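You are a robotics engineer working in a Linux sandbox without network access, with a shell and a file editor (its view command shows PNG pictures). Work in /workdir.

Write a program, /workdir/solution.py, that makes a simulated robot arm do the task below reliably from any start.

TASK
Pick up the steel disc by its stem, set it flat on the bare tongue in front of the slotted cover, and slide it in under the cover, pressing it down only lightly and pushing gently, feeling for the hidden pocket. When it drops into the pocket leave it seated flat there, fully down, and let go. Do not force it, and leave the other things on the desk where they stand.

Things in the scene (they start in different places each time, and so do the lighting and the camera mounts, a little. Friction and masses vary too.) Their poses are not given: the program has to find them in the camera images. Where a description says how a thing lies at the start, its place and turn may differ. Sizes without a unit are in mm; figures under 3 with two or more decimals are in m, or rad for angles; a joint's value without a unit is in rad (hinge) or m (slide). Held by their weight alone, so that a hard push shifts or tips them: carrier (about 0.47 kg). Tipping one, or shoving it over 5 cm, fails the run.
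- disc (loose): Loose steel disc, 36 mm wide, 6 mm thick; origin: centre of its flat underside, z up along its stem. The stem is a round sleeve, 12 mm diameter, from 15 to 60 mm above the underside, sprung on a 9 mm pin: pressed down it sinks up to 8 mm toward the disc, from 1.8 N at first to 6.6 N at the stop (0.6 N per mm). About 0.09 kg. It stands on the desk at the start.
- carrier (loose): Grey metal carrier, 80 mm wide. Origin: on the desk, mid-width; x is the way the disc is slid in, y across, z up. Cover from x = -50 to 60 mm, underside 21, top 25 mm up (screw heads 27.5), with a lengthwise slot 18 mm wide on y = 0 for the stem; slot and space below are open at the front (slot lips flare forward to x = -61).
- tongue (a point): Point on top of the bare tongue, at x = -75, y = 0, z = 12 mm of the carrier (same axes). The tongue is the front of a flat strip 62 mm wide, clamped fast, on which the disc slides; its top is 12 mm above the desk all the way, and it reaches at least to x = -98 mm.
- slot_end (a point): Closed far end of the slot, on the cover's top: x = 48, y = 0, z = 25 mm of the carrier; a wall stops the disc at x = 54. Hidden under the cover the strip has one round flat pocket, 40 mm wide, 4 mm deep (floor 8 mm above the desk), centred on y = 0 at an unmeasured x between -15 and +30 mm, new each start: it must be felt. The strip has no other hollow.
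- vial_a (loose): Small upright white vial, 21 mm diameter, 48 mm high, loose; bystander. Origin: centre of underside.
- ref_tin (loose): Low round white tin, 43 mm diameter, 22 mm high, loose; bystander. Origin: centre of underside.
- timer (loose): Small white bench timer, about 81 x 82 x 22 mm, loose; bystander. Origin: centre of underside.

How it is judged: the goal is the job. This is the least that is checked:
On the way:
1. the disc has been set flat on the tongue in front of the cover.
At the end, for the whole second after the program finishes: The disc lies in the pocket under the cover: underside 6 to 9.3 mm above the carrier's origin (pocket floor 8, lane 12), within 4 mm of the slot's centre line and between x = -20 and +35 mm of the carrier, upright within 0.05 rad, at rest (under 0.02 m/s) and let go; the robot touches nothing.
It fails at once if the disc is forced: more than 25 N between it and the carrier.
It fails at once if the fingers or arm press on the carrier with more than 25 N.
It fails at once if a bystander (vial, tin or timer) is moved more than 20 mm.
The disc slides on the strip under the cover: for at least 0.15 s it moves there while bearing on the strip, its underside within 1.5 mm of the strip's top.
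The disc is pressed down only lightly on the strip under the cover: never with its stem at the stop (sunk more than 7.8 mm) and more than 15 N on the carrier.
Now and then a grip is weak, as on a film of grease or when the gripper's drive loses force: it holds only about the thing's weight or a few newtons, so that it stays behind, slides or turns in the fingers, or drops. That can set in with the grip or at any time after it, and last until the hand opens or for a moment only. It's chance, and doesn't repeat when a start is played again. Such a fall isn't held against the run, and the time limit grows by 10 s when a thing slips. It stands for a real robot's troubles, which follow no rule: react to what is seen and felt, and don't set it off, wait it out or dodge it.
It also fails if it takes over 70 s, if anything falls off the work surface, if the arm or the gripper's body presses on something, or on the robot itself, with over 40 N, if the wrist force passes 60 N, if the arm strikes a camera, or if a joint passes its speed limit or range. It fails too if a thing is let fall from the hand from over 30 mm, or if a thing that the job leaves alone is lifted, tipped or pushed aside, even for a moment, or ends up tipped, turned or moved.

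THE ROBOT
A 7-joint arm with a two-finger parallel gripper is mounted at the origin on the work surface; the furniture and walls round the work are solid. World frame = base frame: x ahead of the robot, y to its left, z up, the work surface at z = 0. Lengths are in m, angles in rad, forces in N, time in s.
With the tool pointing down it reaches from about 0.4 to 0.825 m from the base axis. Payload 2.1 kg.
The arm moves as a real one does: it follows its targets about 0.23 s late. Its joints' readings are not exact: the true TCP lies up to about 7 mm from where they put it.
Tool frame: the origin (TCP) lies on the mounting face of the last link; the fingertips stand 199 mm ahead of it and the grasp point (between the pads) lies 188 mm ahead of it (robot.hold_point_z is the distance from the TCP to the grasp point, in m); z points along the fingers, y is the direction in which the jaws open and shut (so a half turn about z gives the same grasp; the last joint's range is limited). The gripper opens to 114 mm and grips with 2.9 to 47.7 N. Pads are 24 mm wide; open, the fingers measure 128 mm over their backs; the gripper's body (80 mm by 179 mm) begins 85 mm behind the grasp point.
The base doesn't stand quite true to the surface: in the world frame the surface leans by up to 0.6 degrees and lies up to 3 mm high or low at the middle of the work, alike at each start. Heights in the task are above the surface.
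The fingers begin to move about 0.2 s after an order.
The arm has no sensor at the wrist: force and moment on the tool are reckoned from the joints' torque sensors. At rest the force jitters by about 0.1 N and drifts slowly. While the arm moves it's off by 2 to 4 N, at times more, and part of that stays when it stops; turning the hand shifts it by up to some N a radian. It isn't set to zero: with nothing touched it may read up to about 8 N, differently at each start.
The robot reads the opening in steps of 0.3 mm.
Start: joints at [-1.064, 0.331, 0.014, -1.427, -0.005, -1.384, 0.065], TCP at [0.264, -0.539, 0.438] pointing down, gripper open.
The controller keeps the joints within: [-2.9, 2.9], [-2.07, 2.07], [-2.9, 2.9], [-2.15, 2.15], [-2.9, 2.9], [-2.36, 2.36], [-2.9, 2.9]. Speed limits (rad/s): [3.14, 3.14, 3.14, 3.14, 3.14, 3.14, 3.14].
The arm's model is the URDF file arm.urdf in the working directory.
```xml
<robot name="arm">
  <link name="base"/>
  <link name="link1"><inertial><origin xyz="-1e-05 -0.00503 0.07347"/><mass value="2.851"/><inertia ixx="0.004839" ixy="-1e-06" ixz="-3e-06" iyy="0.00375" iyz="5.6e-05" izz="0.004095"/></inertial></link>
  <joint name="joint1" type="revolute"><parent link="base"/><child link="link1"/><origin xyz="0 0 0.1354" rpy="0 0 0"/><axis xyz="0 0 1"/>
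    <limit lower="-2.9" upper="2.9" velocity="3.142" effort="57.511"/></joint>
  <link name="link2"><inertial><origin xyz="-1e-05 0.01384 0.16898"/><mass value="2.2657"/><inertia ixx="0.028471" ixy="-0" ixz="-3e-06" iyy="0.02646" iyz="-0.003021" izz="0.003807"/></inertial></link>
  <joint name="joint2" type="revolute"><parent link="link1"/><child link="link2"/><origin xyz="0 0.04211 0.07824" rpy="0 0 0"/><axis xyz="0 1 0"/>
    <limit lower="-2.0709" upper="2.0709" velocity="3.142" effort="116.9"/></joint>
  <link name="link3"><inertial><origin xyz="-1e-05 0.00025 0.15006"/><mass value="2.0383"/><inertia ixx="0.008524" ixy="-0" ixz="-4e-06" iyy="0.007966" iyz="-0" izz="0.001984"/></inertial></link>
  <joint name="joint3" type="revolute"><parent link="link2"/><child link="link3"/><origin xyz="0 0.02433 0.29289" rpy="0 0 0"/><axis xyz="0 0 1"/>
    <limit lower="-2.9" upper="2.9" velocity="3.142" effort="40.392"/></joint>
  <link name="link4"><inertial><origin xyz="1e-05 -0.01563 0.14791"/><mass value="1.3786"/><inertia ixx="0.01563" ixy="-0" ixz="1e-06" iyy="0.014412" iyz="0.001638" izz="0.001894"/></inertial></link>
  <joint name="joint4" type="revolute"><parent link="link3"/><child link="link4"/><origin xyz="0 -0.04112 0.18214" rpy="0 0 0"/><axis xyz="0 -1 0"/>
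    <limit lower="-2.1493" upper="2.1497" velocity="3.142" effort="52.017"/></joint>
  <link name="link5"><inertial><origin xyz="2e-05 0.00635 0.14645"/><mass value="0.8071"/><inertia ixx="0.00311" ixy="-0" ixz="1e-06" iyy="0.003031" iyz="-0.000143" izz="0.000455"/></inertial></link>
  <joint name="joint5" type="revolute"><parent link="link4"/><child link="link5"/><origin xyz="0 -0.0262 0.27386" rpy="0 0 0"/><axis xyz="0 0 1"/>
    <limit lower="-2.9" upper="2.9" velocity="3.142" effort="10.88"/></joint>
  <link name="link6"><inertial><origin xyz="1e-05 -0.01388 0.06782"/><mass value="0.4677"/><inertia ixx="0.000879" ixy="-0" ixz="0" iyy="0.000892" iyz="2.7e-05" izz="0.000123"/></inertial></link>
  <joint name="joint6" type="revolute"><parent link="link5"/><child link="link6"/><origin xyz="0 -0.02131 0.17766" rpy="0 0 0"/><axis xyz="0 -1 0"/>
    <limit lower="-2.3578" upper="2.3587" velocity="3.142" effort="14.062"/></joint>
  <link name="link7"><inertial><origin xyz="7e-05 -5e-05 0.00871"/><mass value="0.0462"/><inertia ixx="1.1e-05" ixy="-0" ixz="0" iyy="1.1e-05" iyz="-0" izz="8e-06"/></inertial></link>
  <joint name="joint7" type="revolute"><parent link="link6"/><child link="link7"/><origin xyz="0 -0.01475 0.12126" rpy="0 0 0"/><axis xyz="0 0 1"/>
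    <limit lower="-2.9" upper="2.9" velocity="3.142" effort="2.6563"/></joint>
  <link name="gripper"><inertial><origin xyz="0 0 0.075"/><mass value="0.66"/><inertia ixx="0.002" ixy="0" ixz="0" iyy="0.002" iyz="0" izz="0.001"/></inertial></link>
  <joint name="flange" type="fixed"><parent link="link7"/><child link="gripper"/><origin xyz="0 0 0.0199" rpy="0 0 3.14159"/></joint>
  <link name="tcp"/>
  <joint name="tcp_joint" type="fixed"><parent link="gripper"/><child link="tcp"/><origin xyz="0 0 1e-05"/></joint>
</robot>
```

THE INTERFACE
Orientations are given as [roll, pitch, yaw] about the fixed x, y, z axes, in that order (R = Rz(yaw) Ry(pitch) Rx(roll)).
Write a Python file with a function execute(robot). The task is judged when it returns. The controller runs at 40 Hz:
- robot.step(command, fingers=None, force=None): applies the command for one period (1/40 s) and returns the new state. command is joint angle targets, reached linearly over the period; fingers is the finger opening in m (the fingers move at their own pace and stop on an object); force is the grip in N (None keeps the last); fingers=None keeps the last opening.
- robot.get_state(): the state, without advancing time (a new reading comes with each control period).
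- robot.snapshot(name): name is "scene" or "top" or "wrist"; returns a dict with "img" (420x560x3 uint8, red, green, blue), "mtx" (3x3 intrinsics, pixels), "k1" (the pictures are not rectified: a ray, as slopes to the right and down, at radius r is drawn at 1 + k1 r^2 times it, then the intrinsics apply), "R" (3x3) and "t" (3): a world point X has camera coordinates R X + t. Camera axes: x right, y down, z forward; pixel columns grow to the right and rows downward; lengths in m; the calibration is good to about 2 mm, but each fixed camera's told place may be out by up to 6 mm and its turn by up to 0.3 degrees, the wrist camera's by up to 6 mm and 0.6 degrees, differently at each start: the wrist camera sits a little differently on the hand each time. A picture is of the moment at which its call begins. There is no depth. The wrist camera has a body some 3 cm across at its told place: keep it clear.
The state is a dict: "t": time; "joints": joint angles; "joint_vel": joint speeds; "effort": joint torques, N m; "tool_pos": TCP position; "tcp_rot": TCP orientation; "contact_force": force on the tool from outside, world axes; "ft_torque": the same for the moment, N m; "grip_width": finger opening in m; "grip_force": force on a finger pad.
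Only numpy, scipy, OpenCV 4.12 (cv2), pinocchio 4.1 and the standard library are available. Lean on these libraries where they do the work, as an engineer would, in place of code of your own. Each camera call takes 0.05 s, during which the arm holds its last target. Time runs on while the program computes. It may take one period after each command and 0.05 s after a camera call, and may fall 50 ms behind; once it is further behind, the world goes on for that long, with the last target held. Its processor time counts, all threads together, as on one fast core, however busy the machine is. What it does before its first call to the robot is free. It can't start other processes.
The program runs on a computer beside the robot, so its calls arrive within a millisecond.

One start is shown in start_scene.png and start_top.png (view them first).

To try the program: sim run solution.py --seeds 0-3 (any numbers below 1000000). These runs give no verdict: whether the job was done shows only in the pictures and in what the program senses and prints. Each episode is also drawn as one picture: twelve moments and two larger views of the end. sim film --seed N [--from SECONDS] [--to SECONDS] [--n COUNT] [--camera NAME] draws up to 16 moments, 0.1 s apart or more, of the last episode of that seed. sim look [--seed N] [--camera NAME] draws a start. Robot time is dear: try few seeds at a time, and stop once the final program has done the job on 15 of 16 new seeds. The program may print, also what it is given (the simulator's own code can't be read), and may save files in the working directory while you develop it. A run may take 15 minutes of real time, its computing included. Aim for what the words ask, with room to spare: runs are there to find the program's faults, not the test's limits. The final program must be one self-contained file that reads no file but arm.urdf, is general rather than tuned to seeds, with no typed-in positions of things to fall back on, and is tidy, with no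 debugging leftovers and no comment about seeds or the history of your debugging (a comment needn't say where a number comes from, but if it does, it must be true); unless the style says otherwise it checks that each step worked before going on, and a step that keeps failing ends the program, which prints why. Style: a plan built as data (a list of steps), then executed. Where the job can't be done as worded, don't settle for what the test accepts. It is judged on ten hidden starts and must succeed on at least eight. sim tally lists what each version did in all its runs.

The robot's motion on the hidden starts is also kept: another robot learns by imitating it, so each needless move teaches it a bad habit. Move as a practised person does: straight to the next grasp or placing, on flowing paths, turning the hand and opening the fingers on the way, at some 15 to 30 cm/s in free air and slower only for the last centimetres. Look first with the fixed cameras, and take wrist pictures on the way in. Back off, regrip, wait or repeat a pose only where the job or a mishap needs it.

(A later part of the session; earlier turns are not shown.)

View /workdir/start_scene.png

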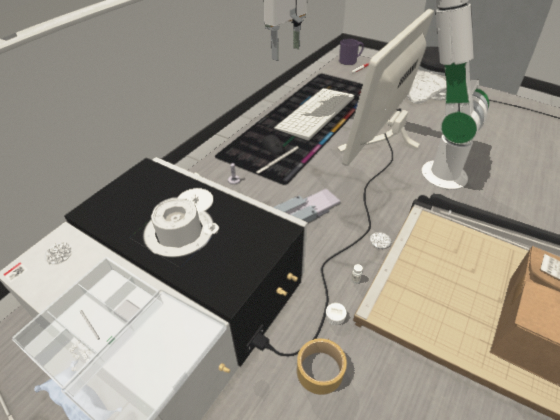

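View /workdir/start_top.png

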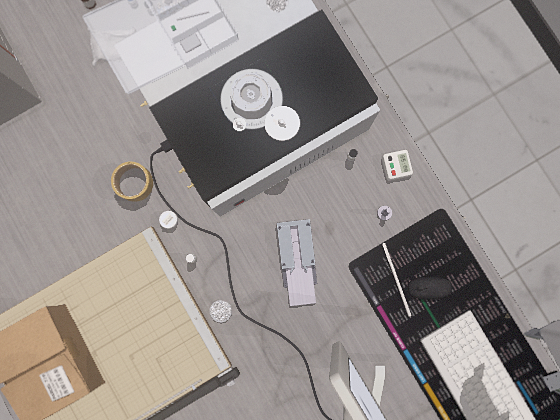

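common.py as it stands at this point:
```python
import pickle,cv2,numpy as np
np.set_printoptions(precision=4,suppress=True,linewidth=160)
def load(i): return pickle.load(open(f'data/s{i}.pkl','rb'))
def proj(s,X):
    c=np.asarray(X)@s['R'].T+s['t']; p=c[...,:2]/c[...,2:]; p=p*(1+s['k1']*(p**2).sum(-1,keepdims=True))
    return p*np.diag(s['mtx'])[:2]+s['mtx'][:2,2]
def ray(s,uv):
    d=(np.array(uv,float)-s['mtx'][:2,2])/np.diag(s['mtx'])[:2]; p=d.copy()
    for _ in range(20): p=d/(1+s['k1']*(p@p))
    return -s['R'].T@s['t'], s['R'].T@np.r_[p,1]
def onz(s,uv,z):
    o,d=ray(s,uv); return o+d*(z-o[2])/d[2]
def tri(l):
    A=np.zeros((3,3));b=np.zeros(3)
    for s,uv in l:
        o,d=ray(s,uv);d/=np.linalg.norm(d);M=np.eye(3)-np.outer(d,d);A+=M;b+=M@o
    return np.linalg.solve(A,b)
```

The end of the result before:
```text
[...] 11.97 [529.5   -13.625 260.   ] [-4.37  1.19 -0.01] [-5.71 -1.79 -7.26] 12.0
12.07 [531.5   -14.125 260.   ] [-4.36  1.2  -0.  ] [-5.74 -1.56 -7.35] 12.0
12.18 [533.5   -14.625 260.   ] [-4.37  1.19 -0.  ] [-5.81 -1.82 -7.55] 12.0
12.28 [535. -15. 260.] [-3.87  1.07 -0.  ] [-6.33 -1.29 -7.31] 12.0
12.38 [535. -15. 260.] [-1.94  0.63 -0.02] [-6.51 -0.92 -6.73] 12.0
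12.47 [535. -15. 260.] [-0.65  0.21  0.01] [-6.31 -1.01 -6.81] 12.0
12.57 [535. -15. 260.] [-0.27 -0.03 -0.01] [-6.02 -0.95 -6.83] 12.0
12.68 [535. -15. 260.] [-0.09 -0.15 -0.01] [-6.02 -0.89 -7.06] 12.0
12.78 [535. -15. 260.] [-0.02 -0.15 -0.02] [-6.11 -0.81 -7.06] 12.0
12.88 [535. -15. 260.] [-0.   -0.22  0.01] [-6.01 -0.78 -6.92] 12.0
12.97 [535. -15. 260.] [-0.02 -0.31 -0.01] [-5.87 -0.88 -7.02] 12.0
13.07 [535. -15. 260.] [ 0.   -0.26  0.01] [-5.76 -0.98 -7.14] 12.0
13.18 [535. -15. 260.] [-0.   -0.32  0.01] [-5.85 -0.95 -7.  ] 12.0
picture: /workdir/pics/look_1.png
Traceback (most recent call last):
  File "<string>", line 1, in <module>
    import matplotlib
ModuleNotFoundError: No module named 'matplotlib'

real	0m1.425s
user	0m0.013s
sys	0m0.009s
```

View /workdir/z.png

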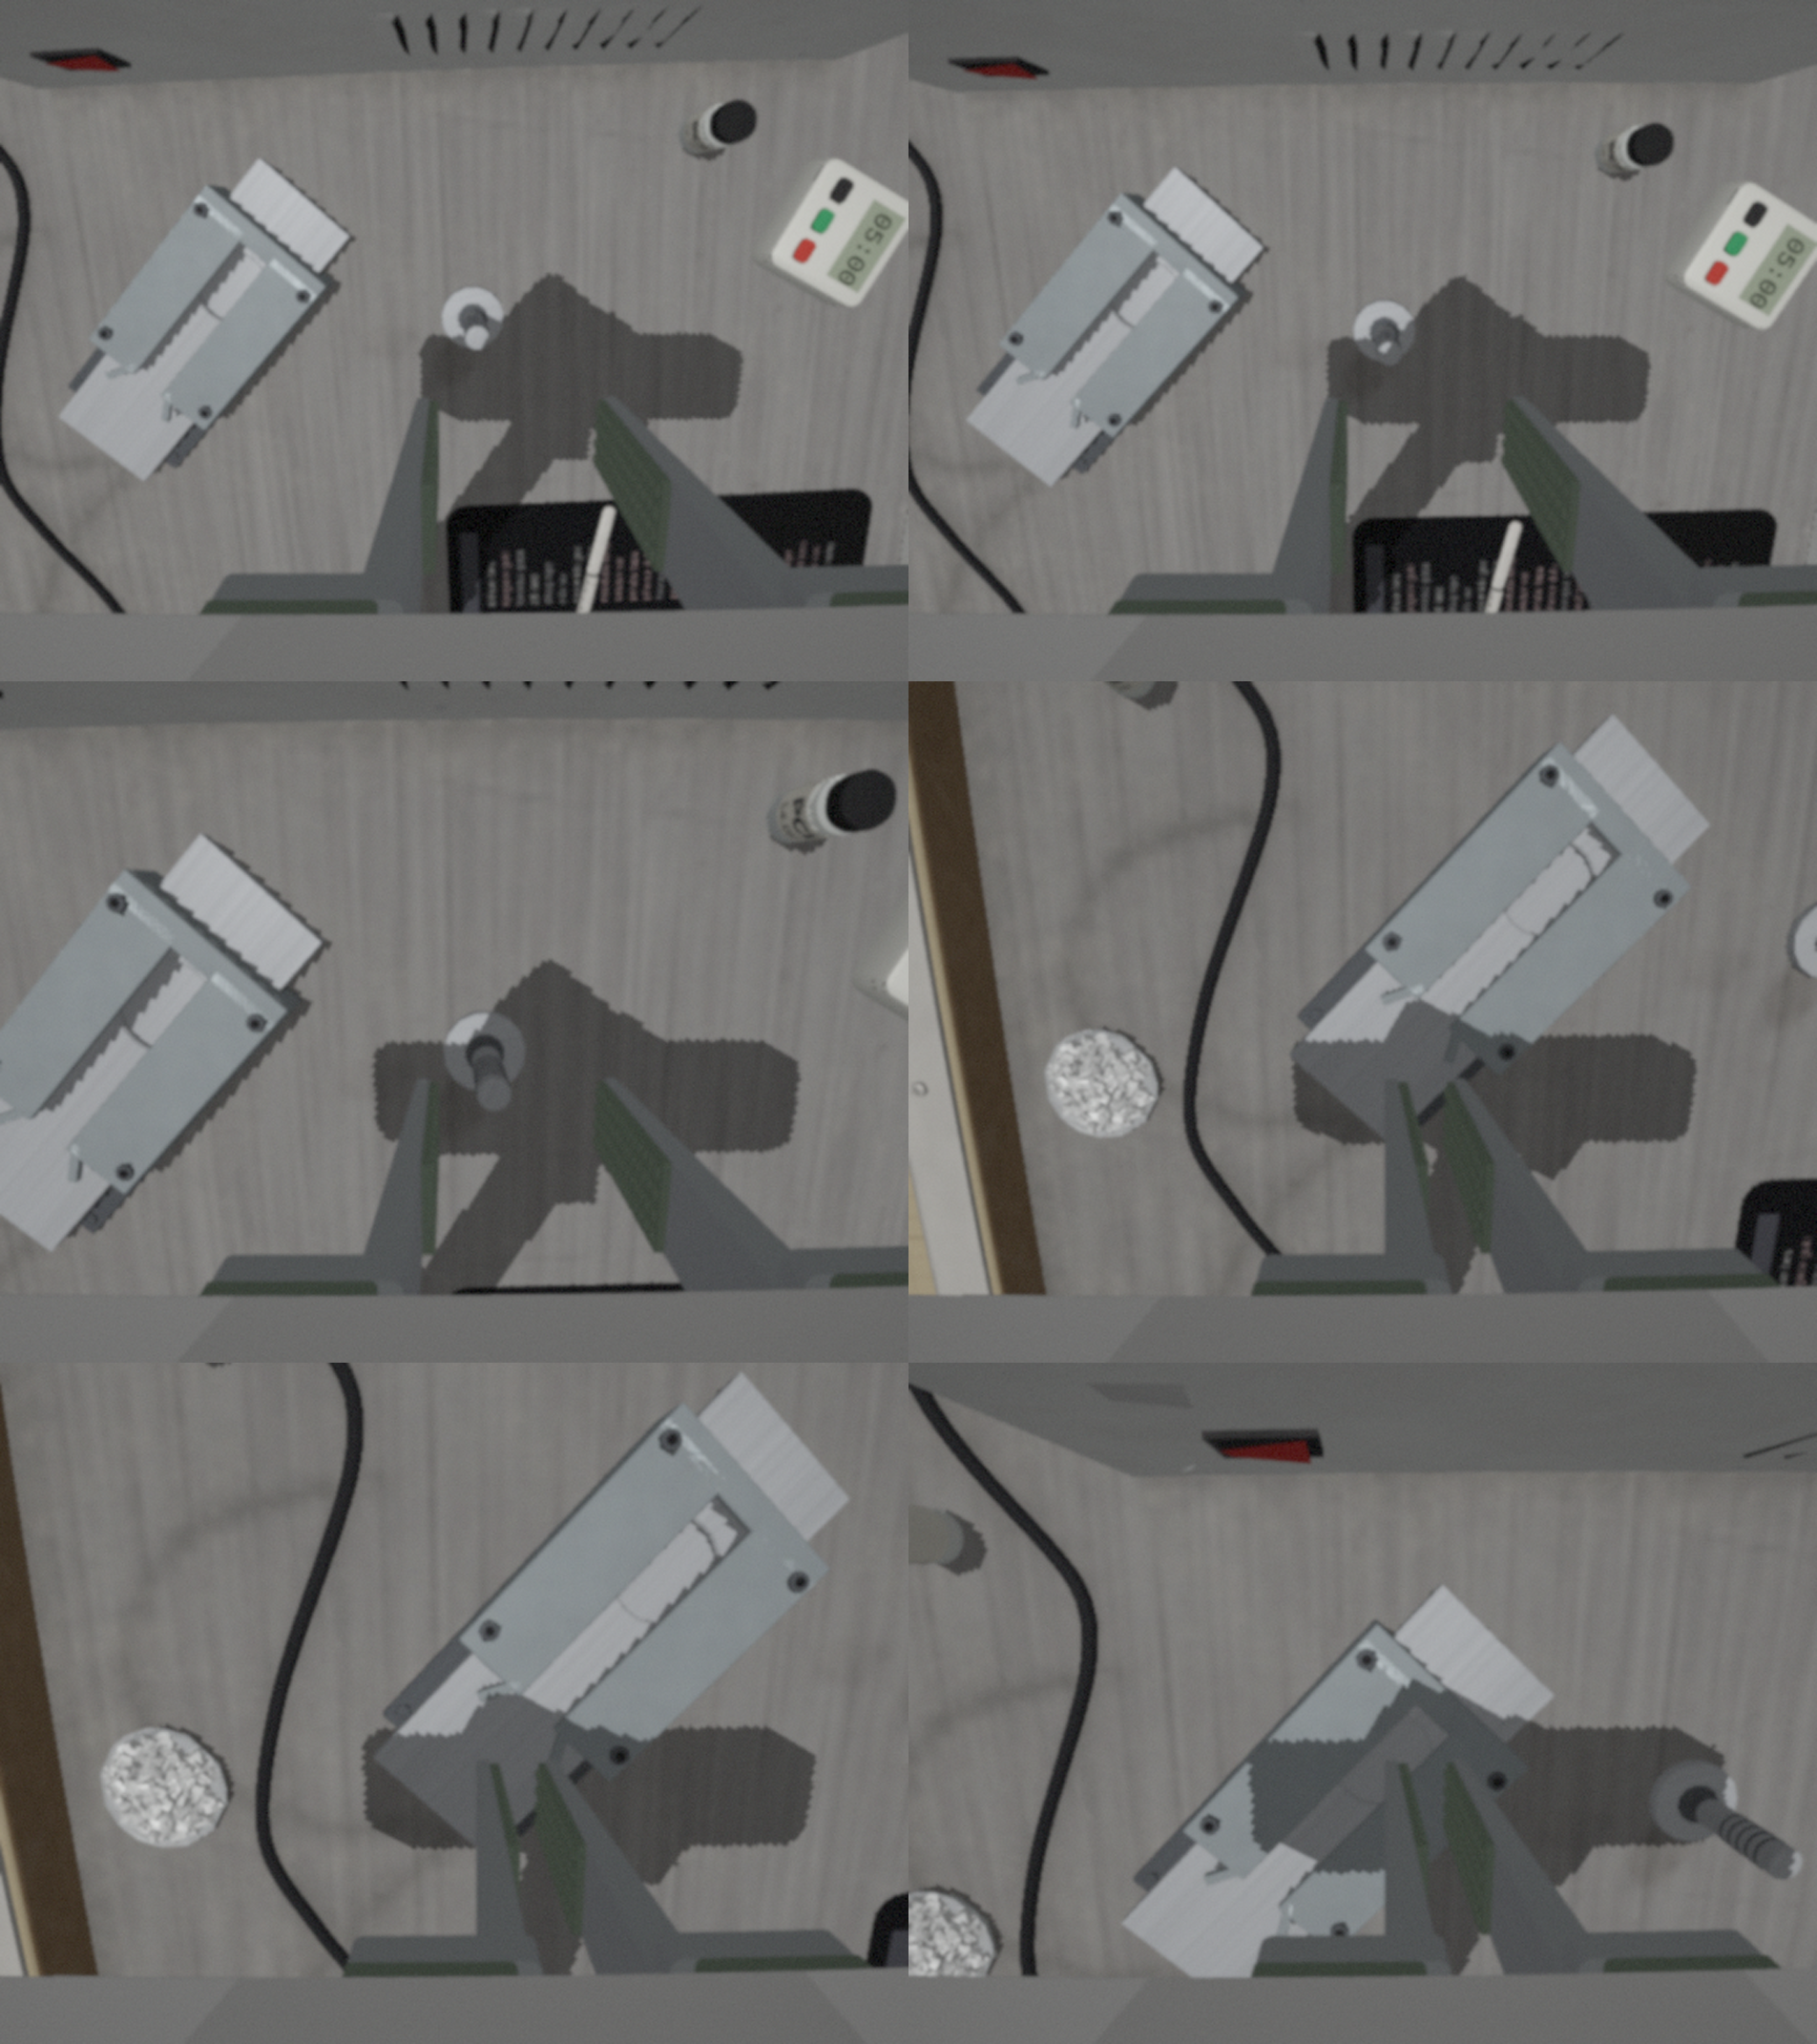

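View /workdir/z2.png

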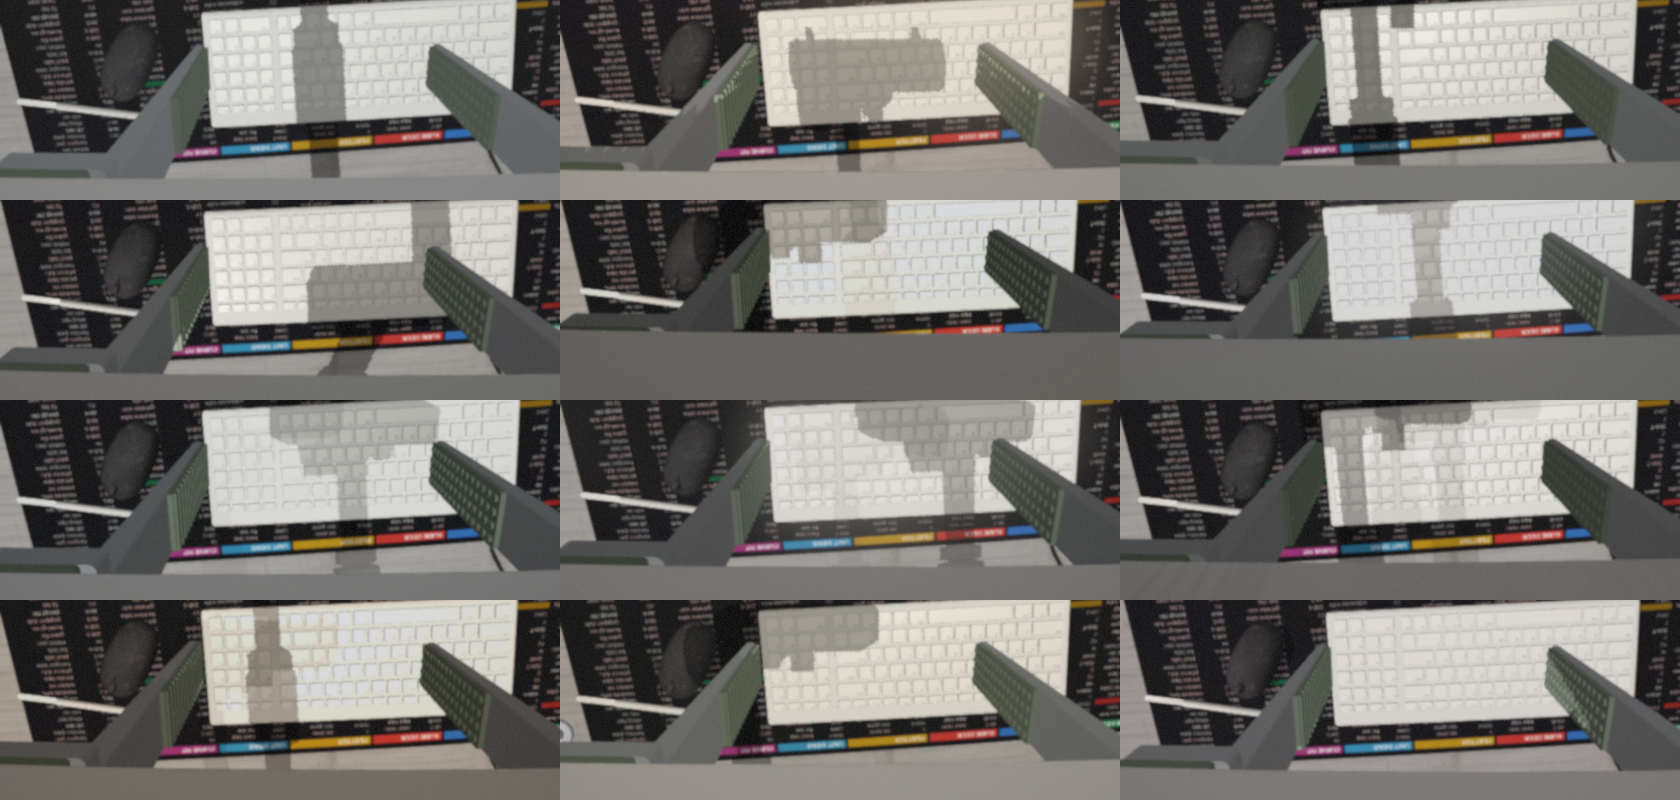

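```bash
cd /workdir; cat > f.py <<'E'
from common import *
import pinocchio as pin
from scipy.spatial.transform import Rotation as Ro
M=pin.buildModelFromUrdf('arm.urdf');D=M.createData();F=M.getFrameId('tcp')
log,pics=pickle.load(open('data/ex1.pkl','rb'))
tau=[];W=[];ef=[];V=[]
for p,q,s in log:
    if 7.0<s['t']<13.2:
        J=pin.computeFrameJacobian(M,D,s['joints'],F,pin.LOCAL_WORLD_ALIGNED);w=np.r_[s['contact_force'],s['ft_torque']]
        tau.append(J.T@w);W.append(w);ef.append(s['effort']-pin.computeGeneralizedGravity(M,D,s['joints']));V.append(s['joint_vel'])
tau=np.array(tau);W=np.array(W);ef=np.array(ef);V=np.array(V)
for k in range(0,len(W),8): print(np.round(W[k],2),np.round(tau[k],2),np.round(ef[k],2))
for n in (1,4,10,40):
    print(n,(W[30+n:200]-W[30:200-n]).std(0),(tau[30+n:200]-tau[30:200-n]).std(0),(ef[30+n:200]-ef[30:200-n]).std(0))
print(V[40:200].mean(0)); print(J.T[:,:3])
for s,p in pics:
    R=Ro.from_euler('xyz',s['tcp_rot']).as_matrix(); print(R.T@(-p['R'].T@p['t']-s['tool_pos']),(p['R']@R).ravel())
ims=[cv2.resize(load(i)['wrist']['img'][220:390,x:x+140,::-1],None,fx=4,fy=4,interpolation=cv2.INTER_CUBIC) for x in (120,400) for i in (0,4,6)]
cv2.imwrite('z2.png',np.vstack([np.hstack(ims[i:i+3]) for i in (0,3)]))
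cv2.imwrite('z.png',cv2.resize(pics[4][1]['img'][:330,200:540,::-1],None,fx=4,fy=4,interpolation=cv2.INTER_CUBIC))
E
python3 f.py; for s in $(seq 21 79); do sim look --seed $s --camera top >/dev/null; done; ls pics | wc -l; file pics/look_1.png
```

View /workdir/z.png

View /workdir/z2.png

```text
[-6.14 -0.59 -6.37 -0.37  0.98  0.3 ] [ 0.1   3.49 -0.25 -5.87 -0.06 -1.89 -0.3 ] [ 1.22  0.23  1.12  3.86 -0.18  2.11  0.41]
[-6.11 -0.38 -6.31 -0.33  0.98  0.29] [ 0.19  3.46 -0.16 -5.82 -0.   -1.87 -0.29] [ 1.13  0.31  1.2   3.77 -0.25  2.17  0.38]
[-5.66 -0.78 -6.49 -0.42  0.9   0.27] [-0.01  3.49 -0.34 -5.64 -0.12 -1.74 -0.27] [-0.49  0.4   1.25  7.11 -0.09  1.77  0.22]
[-5.65 -0.1  -6.85 -0.32  0.87  0.26] [ 0.27  3.63 -0.03 -5.69  0.05 -1.69 -0.26] [-1.59  0.11  0.9   7.67 -0.34  1.53  0.27]
[-5.09  0.07 -7.1  -0.31  0.79  0.24] [ 0.31  3.71  0.05 -5.46  0.05 -1.53 -0.24] [-1.55  0.2   0.82  7.41 -0.29  1.34  0.2 ]
[-4.82  0.15 -6.95 -0.3   0.76  0.23] [ 0.32  3.67  0.08 -5.27  0.06 -1.47 -0.23] [-1.53  0.12  0.72  7.38 -0.22  1.16  0.2 ]
[-5.4  -0.33 -6.46 -0.34  0.87  0.26] [ 0.14  3.56 -0.15 -5.47 -0.04 -1.67 -0.26] [-1.43  0.25  0.89  7.48 -0.16  1.46  0.22]
[-5.64 -0.9  -5.95 -0.4   0.88  0.27] [-0.11  3.34 -0.43 -5.42 -0.16 -1.72 -0.27] [-1.21  0.39  1.05  7.46 -0.1   1.46  0.19]
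[-5.94 -0.98 -6.27 -0.42  0.92  0.28] [-0.15  3.55 -0.47 -5.7  -0.17 -1.81 -0.28] [-1.16  0.39  1.01  7.65  0.02  1.52  0.2 ]
[-5.86 -0.79 -6.48 -0.37  0.92  0.28] [-0.06  3.66 -0.37 -5.73 -0.11 -1.78 -0.28] [-1.35  0.39  0.88  7.62 -0.1   1.52  0.28]
[-6.61 -1.73 -6.2  -0.56  1.05  0.33] [-0.46  3.67 -0.85 -6.12 -0.37 -2.05 -0.33] [-0.83  0.19  1.33  8.12  0.16  1.86  0.22]
[-6.69 -1.35 -5.33 -0.48  1.08  0.33] [-0.3   3.3  -0.7  -5.84 -0.29 -2.07 -0.33] [-0.96  0.55  1.14  7.91  0.09  1.83  0.3 ]
[-6.1  -1.72 -6.18 -0.57  0.98  0.31] [-0.51  3.66 -0.86 -5.82 -0.4  -1.91 -0.31] [-0.66  0.24  1.21  7.93  0.21  1.58  0.25]
[-6.71 -2.62 -6.03 -0.68  1.05  0.34] [-0.92  3.65 -1.32 -6.12 -0.59 -2.08 -0.34] [-0.47  0.3   1.48  8.08  0.34  1.84  0.27]
[-6.24 -2.6  -5.88 -0.7   0.98  0.32] [-0.95  3.57 -1.32 -5.8  -0.62 -1.94 -0.32] [-0.28  0.44  1.58  7.73  0.42  1.64  0.32]
[-6.81 -2.72 -5.5  -0.7   1.06  0.33] [-1.01  3.45 -1.43 -5.97 -0.63 -2.09 -0.33] [-0.28  0.42  1.47  7.96  0.45  1.87  0.3 ]
[-6.02 -3.09 -5.59 -0.75  0.96  0.31] [-1.23  3.45 -1.59 -5.59 -0.73 -1.89 -0.31] [-0.17  0.6   1.54  7.58  0.46  1.68  0.27]
[-5.91 -2.15 -5.66 -0.58  0.93  0.29] [-0.8   3.48 -1.13 -5.5  -0.49 -1.82 -0.29] [-0.53  0.52  1.    7.51  0.26  1.56  0.26]
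[-6.01 -2.15 -5.5  -0.61  0.94  0.31] [-0.8   3.43 -1.15 -5.49 -0.53 -1.85 -0.31] [-0.38  0.69  0.99  7.48  0.36  1.58  0.24]
[-6.4  -1.68 -4.95 -0.49  1.05  0.32] [-0.57  3.26 -0.93 -5.53 -0.39 -1.99 -0.32] [-0.74  0.93  0.76  7.55  0.16  1.84  0.28]
[-6.48 -1.61 -6.1  -0.53  1.    0.31] [-0.56  3.81 -0.9  -5.93 -0.38 -1.96 -0.31] [-0.67  0.39  0.61  7.88  0.22  1.65  0.3 ]
[-7.43 -2.04 -6.74 -0.64  1.15  0.36] [-0.75  4.27 -1.15 -6.71 -0.5  -2.25 -0.36] [-0.52 -0.14  0.83  8.65  0.27  2.03  0.3 ]
[-7.1  -1.77 -7.3  -0.6   1.13  0.36] [-0.63  4.58 -0.99 -6.75 -0.43 -2.18 -0.36] [-0.77 -0.28  0.56  8.71  0.25  1.92  0.23]
[-7.1  -1.86 -6.84 -0.56  1.11  0.35] [-0.7   4.34 -1.05 -6.55 -0.42 -2.16 -0.35] [-0.7  -0.14  0.33  8.56  0.23  1.92  0.29]
[-6.21 -1.67 -7.14 -0.57  0.95  0.3 ] [-0.65  4.41 -0.94 -6.14 -0.4  -1.87 -0.3 ] [-0.76 -0.05  0.24  8.11  0.15  1.63  0.24]
[-5.74 -1.56 -7.35 -0.61  0.89  0.28] [-0.62  4.5  -0.89 -5.96 -0.42 -1.74 -0.28] [-0.65 -0.19  0.2   7.93  0.22  1.48  0.27]
[-6.33 -1.29 -7.31 -0.49  1.    0.31] [-0.46  4.59 -0.74 -6.28 -0.31 -1.92 -0.31] [-0.92 -0.32 -0.23  8.29  0.03  1.74  0.3 ]
[-6.31 -1.01 -6.81 -0.49  0.99  0.3 ] [-0.33  4.34 -0.63 -6.07 -0.29 -1.91 -0.31] [-0.94 -0.21 -0.31  8.    0.07  1.63  0.2 ]
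[-6.02 -0.89 -7.06 -0.46  0.94  0.28] [-0.29  4.45 -0.55 -5.99 -0.24 -1.82 -0.28] [-0.93 -0.14 -0.54  7.99  0.07  1.59  0.28]
[-6.01 -0.78 -6.92 -0.46  0.92  0.28] [-0.23  4.35 -0.5  -5.91 -0.23 -1.79 -0.28] [-0.54 -0.04 -0.28  7.92 -0.    1.38  0.24]
[-5.76 -0.98 -7.14 -0.45  0.9   0.27] [-0.34  4.47 -0.58 -5.88 -0.25 -1.74 -0.27] [-0.2   0.03 -0.21  7.79  0.03  1.46  0.17]
1 [0.2197 0.2212 0.2013 0.0287 0.027  0.0092] [0.1063 0.0989 0.1073 0.1363 0.0438 0.0549 0.0092] [0.096  0.0983 0.0982 0.1182 0.0677 0.0802 0.0556]
4 [0.3536 0.3391 0.3276 0.0535 0.0549 0.0166] [0.1558 0.1606 0.1666 0.2354 0.0775 0.1051 0.0166] [0.1418 0.1628 0.1621 0.2235 0.092  0.1179 0.053 ]
10 [0.5201 0.4701 0.4965 0.0769 0.0834 0.0249] [0.2151 0.2435 0.2329 0.3445 0.1115 0.159  0.0248] [0.2111 0.2537 0.2387 0.3353 0.1185 0.1664 0.057 ]
40 [0.6631 0.9824 0.9416 0.1528 0.1067 0.0346] [0.448  0.4689 0.4826 0.5201 0.2419 0.2075 0.0345] [0.4522 0.4767 0.5235 0.5046 0.2478 0.2095 0.0573]
[-0.0131  0.0363 -0.0001  0.049  -0.0008 -0.013  -0.0127]
[[ 0.0153  0.535  -0.    ]
 [ 0.0463  0.0012 -0.5344]
 [ 0.0772  0.4886 -0.0328]
 [ 0.3992  0.0148  0.3704]
 [-0.026   0.1147 -0.0296]
 [ 0.141   0.0066  0.    ]
 [-0.     -0.      0.    ]]
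[ 0.0673 -0.0186  0.0207] [-0.0003  1.      0.0003 -0.9737 -0.0003 -0.2278 -0.2278 -0.0004  0.9737]
[ 0.0672 -0.0186  0.0207] [-0.0004  1.      0.0004 -0.9737 -0.0003 -0.2279 -0.2279 -0.0004  0.9737]
[ 0.0672 -0.0186  0.0207] [-0.0003  1.      0.0004 -0.9737 -0.0002 -0.2278 -0.2278 -0.0004  0.9737]
[ 0.0673 -0.0186  0.0207] [-0.0003  1.      0.0004 -0.9737 -0.0003 -0.2278 -0.2278 -0.0004  0.9737]
[ 0.0673 -0.0187  0.0207] [-0.0003  1.      0.0004 -0.9737 -0.0002 -0.2278 -0.2278 -0.0004  0.9737]
[ 0.0672 -0.0186  0.0207] [-0.0004  1.      0.0004 -0.9737 -0.0003 -0.2278 -0.2278 -0.0004  0.9737]
61
bash: file: command not found
```

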